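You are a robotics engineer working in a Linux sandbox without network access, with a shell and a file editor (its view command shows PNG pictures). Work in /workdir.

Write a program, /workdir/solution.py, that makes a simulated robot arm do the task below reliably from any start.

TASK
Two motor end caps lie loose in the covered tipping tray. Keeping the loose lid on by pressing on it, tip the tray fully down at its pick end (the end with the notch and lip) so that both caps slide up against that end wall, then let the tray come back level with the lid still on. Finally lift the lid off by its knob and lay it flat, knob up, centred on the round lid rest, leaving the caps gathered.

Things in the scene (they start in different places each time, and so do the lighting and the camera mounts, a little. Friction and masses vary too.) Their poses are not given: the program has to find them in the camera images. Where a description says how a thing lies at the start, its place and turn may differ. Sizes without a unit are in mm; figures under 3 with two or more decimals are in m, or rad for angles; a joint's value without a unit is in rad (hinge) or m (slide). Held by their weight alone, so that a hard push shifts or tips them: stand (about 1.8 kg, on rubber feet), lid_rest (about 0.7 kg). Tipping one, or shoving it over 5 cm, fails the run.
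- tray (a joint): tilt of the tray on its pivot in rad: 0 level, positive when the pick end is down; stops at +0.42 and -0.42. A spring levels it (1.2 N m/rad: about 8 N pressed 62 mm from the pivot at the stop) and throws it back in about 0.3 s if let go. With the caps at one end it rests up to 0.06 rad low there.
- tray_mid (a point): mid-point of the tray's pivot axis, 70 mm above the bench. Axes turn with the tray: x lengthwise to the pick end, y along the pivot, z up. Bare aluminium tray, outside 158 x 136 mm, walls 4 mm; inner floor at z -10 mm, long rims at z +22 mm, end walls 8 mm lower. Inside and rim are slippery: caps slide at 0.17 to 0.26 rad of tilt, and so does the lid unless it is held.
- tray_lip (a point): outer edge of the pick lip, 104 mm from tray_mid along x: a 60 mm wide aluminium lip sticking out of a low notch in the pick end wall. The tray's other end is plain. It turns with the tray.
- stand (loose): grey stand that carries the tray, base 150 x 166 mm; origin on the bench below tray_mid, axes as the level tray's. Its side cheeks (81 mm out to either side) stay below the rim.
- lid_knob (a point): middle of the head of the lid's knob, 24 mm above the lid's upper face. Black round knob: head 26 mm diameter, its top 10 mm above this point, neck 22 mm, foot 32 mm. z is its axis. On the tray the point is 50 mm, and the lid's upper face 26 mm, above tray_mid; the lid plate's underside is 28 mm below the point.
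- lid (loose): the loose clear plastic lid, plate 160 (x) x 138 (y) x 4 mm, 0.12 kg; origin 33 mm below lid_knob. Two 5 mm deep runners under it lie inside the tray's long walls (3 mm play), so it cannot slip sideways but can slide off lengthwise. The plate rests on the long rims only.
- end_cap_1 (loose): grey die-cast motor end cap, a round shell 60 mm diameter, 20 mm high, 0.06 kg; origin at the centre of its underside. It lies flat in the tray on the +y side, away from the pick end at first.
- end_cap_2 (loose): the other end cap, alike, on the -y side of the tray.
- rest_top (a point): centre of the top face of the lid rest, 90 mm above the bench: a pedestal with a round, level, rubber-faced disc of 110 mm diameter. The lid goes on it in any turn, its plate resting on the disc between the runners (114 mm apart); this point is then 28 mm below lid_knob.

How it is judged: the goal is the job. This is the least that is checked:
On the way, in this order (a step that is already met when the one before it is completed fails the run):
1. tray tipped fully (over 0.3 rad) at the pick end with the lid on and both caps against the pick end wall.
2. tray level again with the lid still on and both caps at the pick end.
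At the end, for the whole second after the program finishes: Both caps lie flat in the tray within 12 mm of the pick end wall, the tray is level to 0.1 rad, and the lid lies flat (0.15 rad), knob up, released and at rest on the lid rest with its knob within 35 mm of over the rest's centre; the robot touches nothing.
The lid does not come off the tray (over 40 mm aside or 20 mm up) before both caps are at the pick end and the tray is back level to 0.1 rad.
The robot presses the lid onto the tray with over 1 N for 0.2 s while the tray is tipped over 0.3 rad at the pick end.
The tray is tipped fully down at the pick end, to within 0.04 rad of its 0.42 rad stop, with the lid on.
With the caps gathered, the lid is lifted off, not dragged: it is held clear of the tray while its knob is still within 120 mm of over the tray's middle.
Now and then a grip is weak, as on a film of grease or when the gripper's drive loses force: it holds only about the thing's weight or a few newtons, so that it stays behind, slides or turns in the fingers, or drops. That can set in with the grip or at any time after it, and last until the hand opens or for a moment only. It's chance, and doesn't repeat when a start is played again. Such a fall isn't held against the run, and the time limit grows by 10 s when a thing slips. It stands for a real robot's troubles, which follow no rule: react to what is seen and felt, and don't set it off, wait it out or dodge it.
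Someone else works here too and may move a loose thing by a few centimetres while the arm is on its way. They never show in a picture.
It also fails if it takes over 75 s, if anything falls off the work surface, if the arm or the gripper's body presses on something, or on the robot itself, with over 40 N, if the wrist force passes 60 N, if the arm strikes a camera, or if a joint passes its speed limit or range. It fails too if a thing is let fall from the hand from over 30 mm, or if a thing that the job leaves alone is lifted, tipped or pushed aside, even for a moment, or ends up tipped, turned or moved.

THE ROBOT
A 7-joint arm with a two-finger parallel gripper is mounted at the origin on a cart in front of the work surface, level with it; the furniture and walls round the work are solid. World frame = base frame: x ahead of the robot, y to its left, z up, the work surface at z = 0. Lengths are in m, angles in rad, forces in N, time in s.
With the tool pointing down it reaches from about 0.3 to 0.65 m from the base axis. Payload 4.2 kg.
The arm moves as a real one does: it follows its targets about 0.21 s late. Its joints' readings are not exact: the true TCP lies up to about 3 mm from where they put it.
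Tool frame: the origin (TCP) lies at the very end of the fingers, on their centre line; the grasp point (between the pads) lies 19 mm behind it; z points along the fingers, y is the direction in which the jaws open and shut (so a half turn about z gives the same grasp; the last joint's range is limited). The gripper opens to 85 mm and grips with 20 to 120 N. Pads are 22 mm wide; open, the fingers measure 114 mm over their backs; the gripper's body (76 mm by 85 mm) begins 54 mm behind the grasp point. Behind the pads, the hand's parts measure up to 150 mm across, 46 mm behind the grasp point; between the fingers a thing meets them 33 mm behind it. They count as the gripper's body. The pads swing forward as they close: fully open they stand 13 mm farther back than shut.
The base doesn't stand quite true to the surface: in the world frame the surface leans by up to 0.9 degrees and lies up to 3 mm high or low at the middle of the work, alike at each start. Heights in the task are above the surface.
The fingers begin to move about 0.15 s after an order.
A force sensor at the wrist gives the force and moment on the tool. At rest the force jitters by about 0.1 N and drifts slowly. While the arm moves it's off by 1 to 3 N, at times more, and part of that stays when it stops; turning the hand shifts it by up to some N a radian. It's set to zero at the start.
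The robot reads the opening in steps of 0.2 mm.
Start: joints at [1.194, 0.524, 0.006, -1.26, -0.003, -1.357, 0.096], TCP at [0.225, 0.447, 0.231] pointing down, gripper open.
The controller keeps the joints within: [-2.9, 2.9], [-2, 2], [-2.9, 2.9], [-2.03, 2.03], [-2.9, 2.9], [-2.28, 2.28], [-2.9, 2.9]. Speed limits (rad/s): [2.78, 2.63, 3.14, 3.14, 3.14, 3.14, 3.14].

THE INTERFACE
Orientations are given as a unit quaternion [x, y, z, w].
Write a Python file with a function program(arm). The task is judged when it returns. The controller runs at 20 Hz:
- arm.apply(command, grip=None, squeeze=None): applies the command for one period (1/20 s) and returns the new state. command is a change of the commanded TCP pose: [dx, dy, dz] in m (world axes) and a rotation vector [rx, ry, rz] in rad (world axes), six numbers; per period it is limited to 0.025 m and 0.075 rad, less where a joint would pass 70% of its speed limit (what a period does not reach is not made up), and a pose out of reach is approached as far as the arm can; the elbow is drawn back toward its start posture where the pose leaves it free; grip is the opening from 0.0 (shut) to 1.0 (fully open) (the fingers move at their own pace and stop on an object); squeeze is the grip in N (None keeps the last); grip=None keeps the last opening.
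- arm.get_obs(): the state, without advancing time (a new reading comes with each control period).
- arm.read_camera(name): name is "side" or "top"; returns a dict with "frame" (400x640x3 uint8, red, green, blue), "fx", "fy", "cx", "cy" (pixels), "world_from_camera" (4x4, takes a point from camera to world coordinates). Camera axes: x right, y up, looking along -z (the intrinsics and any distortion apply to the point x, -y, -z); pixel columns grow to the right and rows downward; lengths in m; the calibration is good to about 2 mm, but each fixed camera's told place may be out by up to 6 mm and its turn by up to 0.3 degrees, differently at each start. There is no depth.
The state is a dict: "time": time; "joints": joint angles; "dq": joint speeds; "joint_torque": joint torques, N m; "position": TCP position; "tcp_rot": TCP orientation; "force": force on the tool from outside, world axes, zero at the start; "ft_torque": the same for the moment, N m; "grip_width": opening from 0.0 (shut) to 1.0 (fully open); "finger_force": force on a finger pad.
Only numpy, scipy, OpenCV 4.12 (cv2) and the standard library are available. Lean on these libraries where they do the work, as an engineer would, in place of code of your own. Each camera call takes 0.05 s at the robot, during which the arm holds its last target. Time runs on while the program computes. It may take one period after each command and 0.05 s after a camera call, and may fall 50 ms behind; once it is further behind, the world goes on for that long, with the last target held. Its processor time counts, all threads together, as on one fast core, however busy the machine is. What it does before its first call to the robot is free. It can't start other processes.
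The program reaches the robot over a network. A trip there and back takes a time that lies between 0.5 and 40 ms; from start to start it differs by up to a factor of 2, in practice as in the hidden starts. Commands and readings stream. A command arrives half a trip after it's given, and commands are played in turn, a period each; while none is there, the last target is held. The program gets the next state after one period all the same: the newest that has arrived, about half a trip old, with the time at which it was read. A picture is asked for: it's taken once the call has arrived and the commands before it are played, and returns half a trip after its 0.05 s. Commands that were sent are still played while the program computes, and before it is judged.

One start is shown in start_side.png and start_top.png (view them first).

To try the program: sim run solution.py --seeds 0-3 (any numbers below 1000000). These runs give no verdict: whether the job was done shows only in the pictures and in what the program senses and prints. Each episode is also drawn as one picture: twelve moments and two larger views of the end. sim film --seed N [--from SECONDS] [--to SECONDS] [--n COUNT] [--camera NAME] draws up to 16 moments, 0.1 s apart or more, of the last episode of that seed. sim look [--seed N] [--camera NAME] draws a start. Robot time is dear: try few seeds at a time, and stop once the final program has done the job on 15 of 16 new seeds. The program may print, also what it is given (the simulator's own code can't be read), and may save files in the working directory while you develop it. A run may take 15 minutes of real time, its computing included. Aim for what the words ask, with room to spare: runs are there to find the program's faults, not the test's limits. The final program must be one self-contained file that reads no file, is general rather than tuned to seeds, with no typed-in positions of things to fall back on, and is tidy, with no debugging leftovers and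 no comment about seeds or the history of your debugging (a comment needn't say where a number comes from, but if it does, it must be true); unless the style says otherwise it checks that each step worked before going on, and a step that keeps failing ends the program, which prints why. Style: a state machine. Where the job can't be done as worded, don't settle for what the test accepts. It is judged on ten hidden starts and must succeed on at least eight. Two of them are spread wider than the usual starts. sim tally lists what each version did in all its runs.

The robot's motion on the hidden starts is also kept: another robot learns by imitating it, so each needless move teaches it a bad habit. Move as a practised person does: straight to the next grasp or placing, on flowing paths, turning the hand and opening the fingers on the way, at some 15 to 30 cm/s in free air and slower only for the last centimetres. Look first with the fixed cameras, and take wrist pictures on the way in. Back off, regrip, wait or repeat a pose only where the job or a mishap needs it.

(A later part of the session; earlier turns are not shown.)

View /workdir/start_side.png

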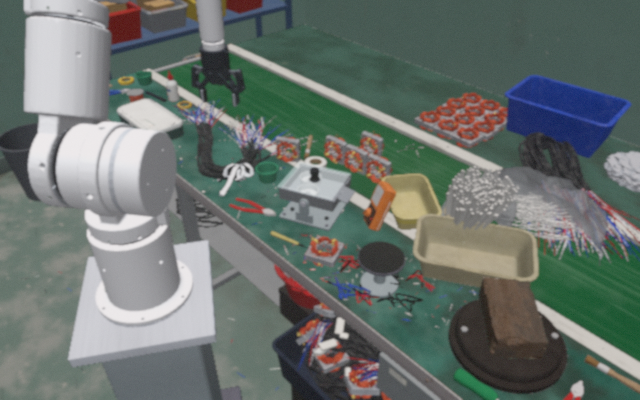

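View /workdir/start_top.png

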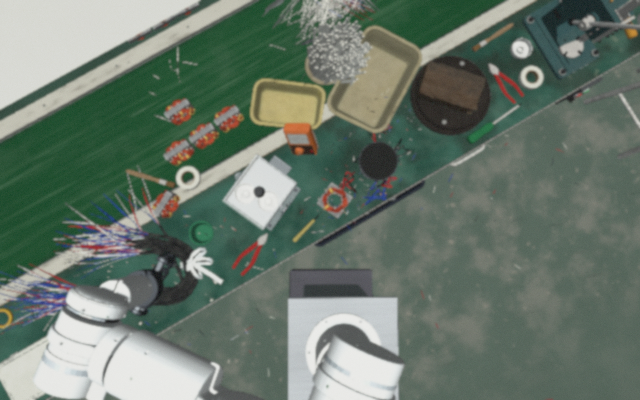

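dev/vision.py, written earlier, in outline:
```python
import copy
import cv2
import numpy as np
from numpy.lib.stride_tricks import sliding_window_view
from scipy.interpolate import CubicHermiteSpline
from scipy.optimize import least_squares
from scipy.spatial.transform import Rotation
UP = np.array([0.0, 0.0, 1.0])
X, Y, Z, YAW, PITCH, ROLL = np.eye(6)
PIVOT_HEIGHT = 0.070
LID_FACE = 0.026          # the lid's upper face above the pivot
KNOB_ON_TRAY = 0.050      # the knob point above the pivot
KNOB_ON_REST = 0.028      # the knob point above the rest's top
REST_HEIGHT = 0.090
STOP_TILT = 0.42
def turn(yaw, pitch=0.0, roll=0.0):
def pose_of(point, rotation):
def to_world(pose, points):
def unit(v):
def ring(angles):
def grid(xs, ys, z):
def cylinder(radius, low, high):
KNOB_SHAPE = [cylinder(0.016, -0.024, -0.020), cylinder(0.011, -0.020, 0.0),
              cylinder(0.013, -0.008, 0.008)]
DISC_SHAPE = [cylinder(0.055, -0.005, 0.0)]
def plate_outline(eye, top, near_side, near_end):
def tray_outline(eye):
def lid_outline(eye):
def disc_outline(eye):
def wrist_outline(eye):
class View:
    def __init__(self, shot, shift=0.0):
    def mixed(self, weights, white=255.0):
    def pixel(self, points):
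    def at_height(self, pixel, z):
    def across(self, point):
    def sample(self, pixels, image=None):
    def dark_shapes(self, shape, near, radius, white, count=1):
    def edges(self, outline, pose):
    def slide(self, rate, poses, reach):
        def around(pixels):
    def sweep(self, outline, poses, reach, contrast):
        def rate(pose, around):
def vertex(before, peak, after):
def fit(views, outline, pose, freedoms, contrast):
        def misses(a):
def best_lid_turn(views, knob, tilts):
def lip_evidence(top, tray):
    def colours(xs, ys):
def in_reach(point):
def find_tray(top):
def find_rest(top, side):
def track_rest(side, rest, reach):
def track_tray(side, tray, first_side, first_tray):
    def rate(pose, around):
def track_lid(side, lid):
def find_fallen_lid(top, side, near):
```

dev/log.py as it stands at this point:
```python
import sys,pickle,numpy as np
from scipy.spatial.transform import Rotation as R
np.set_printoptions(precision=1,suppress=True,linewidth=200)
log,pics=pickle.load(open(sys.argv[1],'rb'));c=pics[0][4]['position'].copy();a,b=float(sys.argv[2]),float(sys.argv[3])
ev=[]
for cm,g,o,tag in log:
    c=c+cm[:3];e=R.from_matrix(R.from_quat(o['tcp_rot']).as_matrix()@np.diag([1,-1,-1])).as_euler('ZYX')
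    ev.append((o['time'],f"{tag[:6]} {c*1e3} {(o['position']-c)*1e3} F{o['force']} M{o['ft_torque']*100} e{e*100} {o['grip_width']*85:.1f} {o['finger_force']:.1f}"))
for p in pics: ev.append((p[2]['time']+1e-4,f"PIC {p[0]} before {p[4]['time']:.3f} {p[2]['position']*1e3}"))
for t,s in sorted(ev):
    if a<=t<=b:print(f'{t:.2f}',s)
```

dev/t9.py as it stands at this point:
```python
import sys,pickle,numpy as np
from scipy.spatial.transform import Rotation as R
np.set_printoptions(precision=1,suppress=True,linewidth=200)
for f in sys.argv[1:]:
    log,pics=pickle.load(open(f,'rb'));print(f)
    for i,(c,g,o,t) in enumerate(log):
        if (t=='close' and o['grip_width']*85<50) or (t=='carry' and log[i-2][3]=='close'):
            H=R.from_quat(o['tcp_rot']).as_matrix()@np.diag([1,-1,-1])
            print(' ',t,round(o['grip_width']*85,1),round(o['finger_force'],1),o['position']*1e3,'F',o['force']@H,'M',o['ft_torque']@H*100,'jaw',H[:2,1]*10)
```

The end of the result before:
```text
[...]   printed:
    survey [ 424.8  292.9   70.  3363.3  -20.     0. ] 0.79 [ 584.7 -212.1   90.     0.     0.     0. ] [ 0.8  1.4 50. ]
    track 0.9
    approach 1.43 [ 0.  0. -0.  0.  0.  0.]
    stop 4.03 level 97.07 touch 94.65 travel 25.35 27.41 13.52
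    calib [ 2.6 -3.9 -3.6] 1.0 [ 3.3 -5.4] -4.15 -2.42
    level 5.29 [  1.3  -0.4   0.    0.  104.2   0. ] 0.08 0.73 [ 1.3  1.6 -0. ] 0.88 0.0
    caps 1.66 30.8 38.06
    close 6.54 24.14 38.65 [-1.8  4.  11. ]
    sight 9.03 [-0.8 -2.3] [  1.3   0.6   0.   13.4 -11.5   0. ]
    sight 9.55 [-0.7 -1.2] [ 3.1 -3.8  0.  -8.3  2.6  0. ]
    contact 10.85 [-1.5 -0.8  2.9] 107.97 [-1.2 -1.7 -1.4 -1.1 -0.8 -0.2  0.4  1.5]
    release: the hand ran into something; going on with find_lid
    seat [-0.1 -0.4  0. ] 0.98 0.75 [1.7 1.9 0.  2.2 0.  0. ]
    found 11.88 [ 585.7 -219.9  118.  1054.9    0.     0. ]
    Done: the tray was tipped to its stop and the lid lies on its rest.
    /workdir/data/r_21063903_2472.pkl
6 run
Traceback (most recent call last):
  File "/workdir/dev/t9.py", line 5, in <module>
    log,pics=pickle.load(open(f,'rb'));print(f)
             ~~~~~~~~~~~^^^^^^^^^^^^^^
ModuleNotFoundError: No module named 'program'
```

```bash
cd /workdir; cat > dev/program.py <<'E'
from vision import *
E
python3 dev/log.py data/r_21063903_2472.pkl 9.5 11.3; python3 dev/t9.py data/r_* | grep -v ' 0.0 \[' | grep -v carry| cut -c1-90; python3 dev/log.py data/r_21061744_2469.pkl 4.2 5.6
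cat > dev/t13.py <<'E'
import sys;sys.path.insert(0,'dev')
from vision import *
import pickle
rows=[]
for f in sys.argv[1:]:
    log,pics=pickle.load(open(f,'rb'));row=[]
    for n,d,o,tag,b,J in pics[2:8]:
        v=View(d,J['shift'][n]);c=J['tray'] if tag in('approach','tip','level') else J['rest']
        u=np.round(v.pixel(c[:3]+.03*UP));row.append(cv2.resize(cv2.getRectSubPix(v.rgb,(106,90),tuple(u)),None,fx=6,fy=6,interpolation=cv2.INTER_CUBIC))
    rows+=[np.hstack(row[:3]),np.hstack(row[3:])]
cv2.imwrite('/tmp/a.png',np.vstack(rows)[...,::-1])
E
python3 dev/t13.py data/r_21061744_2469.pkl data/r_21063903_2472.pkl
```

View /tmp/a.png

```text
9.55 PIC side before 9.475 [ 584.9 -222.4  123.1]
9.60 place [ 582.5 -216.   116.4] [ 1.9 -6.6  5. ] F[-0.2 -0.1 -1.2] M[ 3.4 -3.3  0.1] e[105.3   7.   -0.2] 24.1 39.6
9.65 place [ 581.6 -214.1  115.9] [ 2.9 -8.2  4.3] F[ 0.5 -0.1 -1.1] M[ 6.2 -4.5  0. ] e[105.3   7.1  -0.2] 24.1 39.6
9.70 place [ 581.1 -213.2  115.5] [ 3.4 -8.4  3.6] F[ 0.5 -0.4 -0.6] M[ 4.6 -7.3  1. ] e[105.4   7.3  -0.2] 24.1 39.6
9.75 place [ 580.8 -213.   115. ] [ 2.7 -7.7  2.1] F[-0.2  0.  -0.4] M[-1.2 -6.9  2.2] e[105.5   7.5  -0.1] 24.1 39.6
9.80 place [ 581.  -213.2  114.6] [ 0.9 -5.3 -0.1] F[-0.3 -1.  -1.2] M[ 5.2 -5.9  0.3] e[105.5   7.5   0.3] 24.1 39.6
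9.85 place [ 581.7 -214.1  114.1] [-1.3 -2.  -1.9] F[-0.6 -0.3 -1. ] M[ 9.3 -1.9  0.1] e[105.6   7.5   0.7] 24.1 39.6
9.90 place [ 582.6 -215.4  113.7] [-2.8  0.9 -2.3] F[-1.1 -0.3 -1.3] M[ 8.3 -3.  -0.1] e[105.7   7.5   0.8] 24.1 39.6
9.95 place [ 583.2 -216.6  113.2] [-3.2  3.  -1.5] F[-1.1 -0.1 -0.8] M[ 8.  -1.8  0.7] e[105.7   7.5   0.7] 24.1 39.6
10.00 place [ 583.5 -217.5  112.8] [-2.9  4.1 -0.3] F[-0.2  0.3 -1. ] M[ 6.3 -7.3  1.8] e[105.7   7.4   0.5] 24.1 39.6
10.05 place [ 583.4 -218.1  112.3] [-2.8  4.6  0.3] F[-0.6  0.1 -1.3] M[ 6.4 -3.4  0.6] e[105.7   7.4   0.5] 24.1 39.6
10.10 place [ 583.3 -218.3  111.9] [-2.5  4.8  1. ] F[-0.4  0.8 -1.4] M[ 9.5 -0.2  0.4] e[105.7   7.4   0.4] 24.1 39.6
10.15 place [ 583.2 -218.4  111.4] [-1.   4.5  2.4] F[ 0.3  0.2 -0.7] M[ 6.7 -2.6 -0.1] e[105.7   7.3   0.1] 24.1 39.6
10.20 place [ 582.7 -218.3  111. ] [1.2 3.9 4.1] F[ 0.5 -0.8 -1.1] M[ 5.6 -3.6 -1.4] e[105.6   7.1  -0.3] 24.1 39.6
10.25 place [ 581.8 -218.1  110.5] [3.1 3.3 5.3] F[ 0.6 -0.3 -0.6] M[ 4.6 -5.7  0.8] e[105.7   7.1  -0.5] 24.1 39.6
10.30 place [ 581.  -217.9  110.1] [4.2 3.  5.9] F[ 0.6 -0.4 -0.5] M[ 4.9 -4.8 -0.1] e[105.8   7.   -0.6] 24.1 39.6
10.35 place [ 580.5 -217.7  109.6] [4.6 2.9 5.9] F[ 0.5 -0.1 -1.1] M[ 5.7 -4.5 -0.4] e[105.9   7.1  -0.5] 24.1 39.6
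10.40 place [ 580.3 -217.6  109.2] [4.9 3.1 5.8] F[-0.   0.4 -1.4] M[ 8.5  0.7 -1.4] e[105.9   7.   -0.5] 24.1 39.6
10.45 place [ 580.2 -217.7  108.7] [5.7 3.  5.7] F[ 0.7  0.4 -1.1] M[ 5.2 -8.2  1.6] e[105.9   6.8  -0.7] 24.1 39.6
10.50 place [ 579.9 -217.7  108.3] [5.3 2.5 5.2] F[ 1.   0.4 -1.2] M[ 6.2 -8.1 -1.1] e[105.8   6.8  -0.7] 24.1 39.6
10.55 place [ 580.  -217.5  107.8] [3.7 1.8 4.4] F[ 0.4 -0.  -1.7] M[ 6.6 -2.8 -0.2] e[105.7   6.9  -0.5] 24.1 39.6
10.60 place [ 580.5 -217.2  107.4] [1.9 1.  3.8] F[ 0.2 -0.5 -1.4] M[ 4.3 -1.4 -0.3] e[105.6   7.   -0.3] 24.1 39.6
10.65 place [ 581.3 -216.9  106.9] [0.4 0.1 3.4] F[-0.4 -0.2 -1.1] M[ 5.7 -0.9 -1.4] e[105.6   7.   -0.2] 24.1 39.6
10.70 place [ 581.9 -216.6  106.5] [-0.7 -0.6  3.4] F[ 0.1 -0.3 -0.8] M[ 9.  -4.8  0.9] e[105.5   7.   -0.2] 24.1 39.6
10.75 place [ 582.4 -216.3  106. ] [-1.2 -1.1  3.6] F[ 0.1 -0.6 -0.2] M[ 6.4 -0.4 -0.6] e[105.4   7.   -0.2] 24.1 39.6
10.80 place [ 582.6 -216.1  105.6] [-1.6 -1.3  3.4] F[ 0.2 -0.8  0.4] M[ 5.2 -6.6 -2.1] e[105.4   7.1  -0.1] 24.1 39.7
10.85 place [ 582.8 -215.9  105.1] [-2.1 -1.3  2.9] F[ 0.1 -1.4  1.5] M[ 0.9 -8.6 -0.4] e[105.5   7.1   0. ] 24.1 39.8
10.90 releas [ 582.8 -215.9  114. ] [-2.2 -1.3 -6.7] F[-2.   4.3 59.8] M[41.4 65.7 -7.6] e[105.5   7.1   0.1] 24.1 44.8
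10.95 releas [ 582.8 -215.9  114. ] [-1.9 -1.4 -6.6] F[-16.3   8.1  55.3] M[124.7 321.9 -22. ] e[105.4   7.1   0.1] 24.1 44.3
11.00 back_o [ 578.6 -216.3  114.9] [ 2.8 -1.3 -7.4] F[-5.4  1.1 18. ] M[ 25.9 106.9  -4.7] e[105.4   7.1  -0.1] 24.1 40.8
11.05 back_o [ 578.6 -216.3  116.1] [ 3.6 -1.5 -8. ] F[ 0.1 -0.8  1.1] M[ 3.4 -6.5 -0.2] e[105.4   7.   -0.2] 26.6 0.0
11.10 back_o [ 578.6 -216.3  118.8] [  3.9  -1.5 -10.6] F[ 0.3 -0.4  0.3] M[ 1.9 -6.1  0.3] e[105.4   7.   -0.3] 33.6 0.0
11.15 back_o [ 578.6 -216.3  122.4] [  3.   -1.  -14.3] F[-0.1  0.4 -0.4] M[ 6.3 -2.7 -0.2] e[105.3   7.   -0. ] 41.1 0.0
11.20 back_o [ 578.6 -216.3  126.1] [  1.6  -0.7 -17.3] F[-0.  -0.2 -0.3] M[ 6.1 -2.3 -1.2] e[105.2   7.    0.3] 48.5 0.0
11.25 back_o [ 578.6 -216.3  128.8] [  0.3  -0.8 -18.4] F[ 0.1 -0.9 -0.5] M[ 3.4 -4.4  1. ] e[105.2   7.1   0.5] 54.5 0.0
11.30 back_o [ 578.6 -216.3  129.9] [ -1.1  -0.7 -16.8] F[ 0.6  0.1 -0.3] M[ 2.3 -5.1  0.8] e[105.3   7.2   0.7] 55.0 0.0
data/r_21035059_2437.pkl
  close 36.8 4.5 [388.5 297.9 105. ] F [ 1.5 -5.6  4.4] M [-148.3  -23.5   -3.2] jaw [-6.5
  close 29.6 7.7 [390.4 299.6 105.6] F [  0.5 -16.4   7.7] M [-298.4  -16.9   -7.8] jaw [-
  close 24.1 38.5 [391.2 300.1 106. ] F [ 1.2  0.9 13.8] M [ 17.6 -31.5   1.2] jaw [-6.5 -
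  close 24.1 38.6 [391.4 299.8 106.1] F [ 1.5 -3.3 10.2] M [-62.9 -37.7  -0.4] jaw [-6.5 -
data/r_21036478_2438.pkl
  close 24.1 38.8 [464.8 285.7 103.8] F [ 0.2 -0.6  8.7] M [-4.9  1.3 -0.9] jaw [-9.9  1.3
  close 24.1 38.9 [464.9 285.8 103.9] F [-0.2  0.8  5.3] M [20.7  5.3 -1.2] jaw [-9.9  1.3
data/r_21036845_2436.pkl
  close 29.4 5.4 [449.7 230.4 104.1] F [ 1.2 -8.7  2.5] M [-187.1   -7.9   -2.1] jaw [-7. 
  close 24.4 37.8 [450.6 231.  104.2] F [ 0.5  3.7 25.7] M [54.1 -4.   0.8] jaw [-7.  -7.1
  close 24.1 38.1 [450.6 230.9 104.3] F [ 0.4 -1.2 20.4] M [-39.   -6.1  -0.9] jaw [-7.  -
data/r_21038783_2442.pkl
  close 30.6 0.4 [404.1 287.  105.1] F [-0.3  3.2  0.4] M [30.4 -3.3  1.2] jaw [-9.9 -1.6]
  close 24.1 39.1 [404.3 286.9 105.2] F [ 1.3  2.2 11.2] M [ 51.  -30.3   1.2] jaw [-9.9 -
  close 24.1 38.4 [404.3 286.7 105.2] F [ 1.1  3.9 13.7] M [ 70.5 -32.8   0.2] jaw [-9.9 -
data/r_21061744_2469.pkl
  close 24.6 29.4 [458.7 248.2 105.2] F [-1.3  0.6 10.8] M [ 2.9 18.2 -1.6] jaw [-8.3  5.6
  close 24.1 38.8 [459.  248.2 105.3] F [-0.5  1.3  6.7] M [26.  12.2 -2.4] jaw [-8.3  5.6
data/r_21063903_2472.pkl
  close 24.4 39.4 [427.2 287.3 103.9] F [ 0.1  7.6 16.2] M [116.7  -7.7  -0.6] jaw [-2.2  
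  close 24.1 38.7 [427.6 287.3 104. ] F [-0.4  4.3 11. ] M [92.9 10.8 -2.8] jaw [-2.2  9.7
4.22 tip [418.6 196.6  69.6] [-0.1 -0.2  1.8] F[-0.8 -4.7  7.9] M[-91.9  13.5  -0.1] e[97.1 -0.1  0.1] -0.0 4.5
4.28 tip [418.6 196.7  69.3] [-0.1 -0.2  1.9] F[-1.6 -5.3 15.5] M[-98.2  24.9  -2. ] e[97.1 -0.1  0.1] -0.0 8.2
4.33 tip [418.6 196.7  77.1] [-0.  -0.2 -6.1] F[-3.1 -5.3 20.6] M[-94.5  50.2  -1.7] e[97.1 -0.1  0.1] -0.0 10.6
4.41 PIC side before 4.325 [418.7 196.4  70.9]
4.46 level [418.7 196.8  77.8] [-0.  -0.3 -6.9] F[-3.8 -5.7 24.6] M[-95.8  65.4  -2.3] e[97.1 -0.1  0.1] -0.0 12.6
4.51 level [418.8 196.9  78.7] [-0.1 -0.5 -7.8] F[-3.8 -5.7 24.6] M[-93.6  65.    1.3] e[97.1 -0.1  0.1] -0.0 12.6
4.56 level [418.9 197.1  79.7] [-0.5 -0.7 -8.8] F[-1.  -4.6 20.4] M[-72.8  12.6  -2.2] e[97.1 -0.1  0.1] -0.0 10.1
4.61 level [419.1 197.3  80.9] [-1.4 -1.3 -9.8] F[-0.3 -2.4  6.3] M[-34.5   3.    0.1] e[97.1  0.1  0.2] -0.0 3.4
4.66 level [419.3 197.6  82.3] [ -2.3  -1.9 -10.8] F[-0.8 -1.9  6.1] M[-26.6   4.4  -1.2] e[97.1  0.3  0.3] -0.0 3.2
4.71 level [419.5 197.9  83.8] [ -3.2  -2.5 -11.7] F[-0.4 -1.7  5.2] M[-24.2   1.9  -1.9] e[97.1  0.4  0.4] -0.0 3.0
4.76 level [419.7 198.3  85.3] [ -3.9  -3.  -12.5] F[-0.5 -2.2  5.1] M[-37.5  -3.5  -0.3] e[97.1  0.5  0.5] -0.0 2.9
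4.81 level [420.  198.7  87. ] [ -4.4  -3.  -13.1] F[-1.4 -3.7  5.3] M[-63.8  16.7  -6. ] e[97.1  0.5  0.6] -0.0 3.1
4.86 level [420.4 199.2  88.7] [ -4.7  -3.  -13.5] F[-1.5 -3.4  5. ] M[-61.9  24.7  -1.6] e[97.1  0.5  0.7] -0.0 3.0
4.91 level [420.8 199.8  90.4] [ -5.1  -3.1 -13.9] F[-1.7 -3.   4.1] M[-54.8  21.9  -2.8] e[97.   0.5  0.7] -0.0 2.7
4.96 level [421.2 200.4  92.1] [ -5.4  -3.2 -13.9] F[-1.6 -1.9  2.9] M[-38.6  26.9  -0.9] e[96.9  0.5  0.8] -0.0 2.1
5.01 level [421.7 201.1  93.9] [ -5.   -3.5 -13.2] F[-2.1 -1.7  2.2] M[-18.   25.3   0.8] e[97.   0.5  0.7] -0.0 1.3
5.06 level [422.1 201.8  95.5] [ -4.1  -3.4 -12.1] F[-0.7 -1.3  1. ] M[-9.9 12.8 -0.1] e[97.   0.3  0.5] -0.0 0.7
5.11 level [422.1 201.8  97.2] [ -2.9  -2.5 -10.8] F[-0.5 -0.7 -0.6] M[-2.5  2.6 -1.5] e[97.   0.1  0.4] -0.0 0.1
5.16 level [422.1 201.8  98.7] [-1.8 -1.8 -9.6] F[-1.1 -0.3  0.1] M[ 0.8 -0.6 -0.4] e[97.  -0.   0.3] 0.0 0.0
5.21 level [422.1 201.8 100.1] [-0.9 -1.2 -8.5] F[-0.8  0.1 -0.1] M[ 2.1 -2.3 -3.1] e[97.  -0.1  0.2] 0.0 0.0
5.26 level [422.1 201.8 101.4] [-0.3 -0.8 -7.6] F[-0.3 -0.1 -0.2] M[ 0.1 -1.5 -2.4] e[97.1 -0.2  0.1] 0.0 0.0
5.31 level [422.1 201.8 102.6] [-0.  -0.5 -6.9] F[ 0.2 -0.3 -0.1] M[ 2.3 -1.2 -1.6] e[97.1 -0.2  0.1] 0.0 0.0
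5.36 level [422.1 201.8 103.6] [ 0.1 -0.5 -6.1] F[ 0.1 -0.  -0.3] M[ 1.1 -1.2 -0.2] e[97.1 -0.2  0.1] 0.0 0.0
5.41 level [422.1 201.8 104.4] [ 0.2 -0.4 -5.4] F[ 0.3  0.3 -0.5] M[-0.5 -0.1  1.2] e[97.1 -0.1  0.1] 0.0 0.0
5.46 level [422.1 201.8 104.4] [ 0.3 -0.4 -3.9] F[ 0.1 -0.1 -0.3] M[-0.9  0.7  1. ] e[97.1 -0.1  0.1] 0.0 0.0
5.54 PIC side before 5.458 [422.5 201.5 102.6]
5.59 take_f [422.8 202.7 104.4] [-0.2 -1.1 -0.8] F[-0.5  0.3  0.4] M[-0.2  0.3  0.7] e[97.1 -0.2  0. ] 0.0 0.0
```

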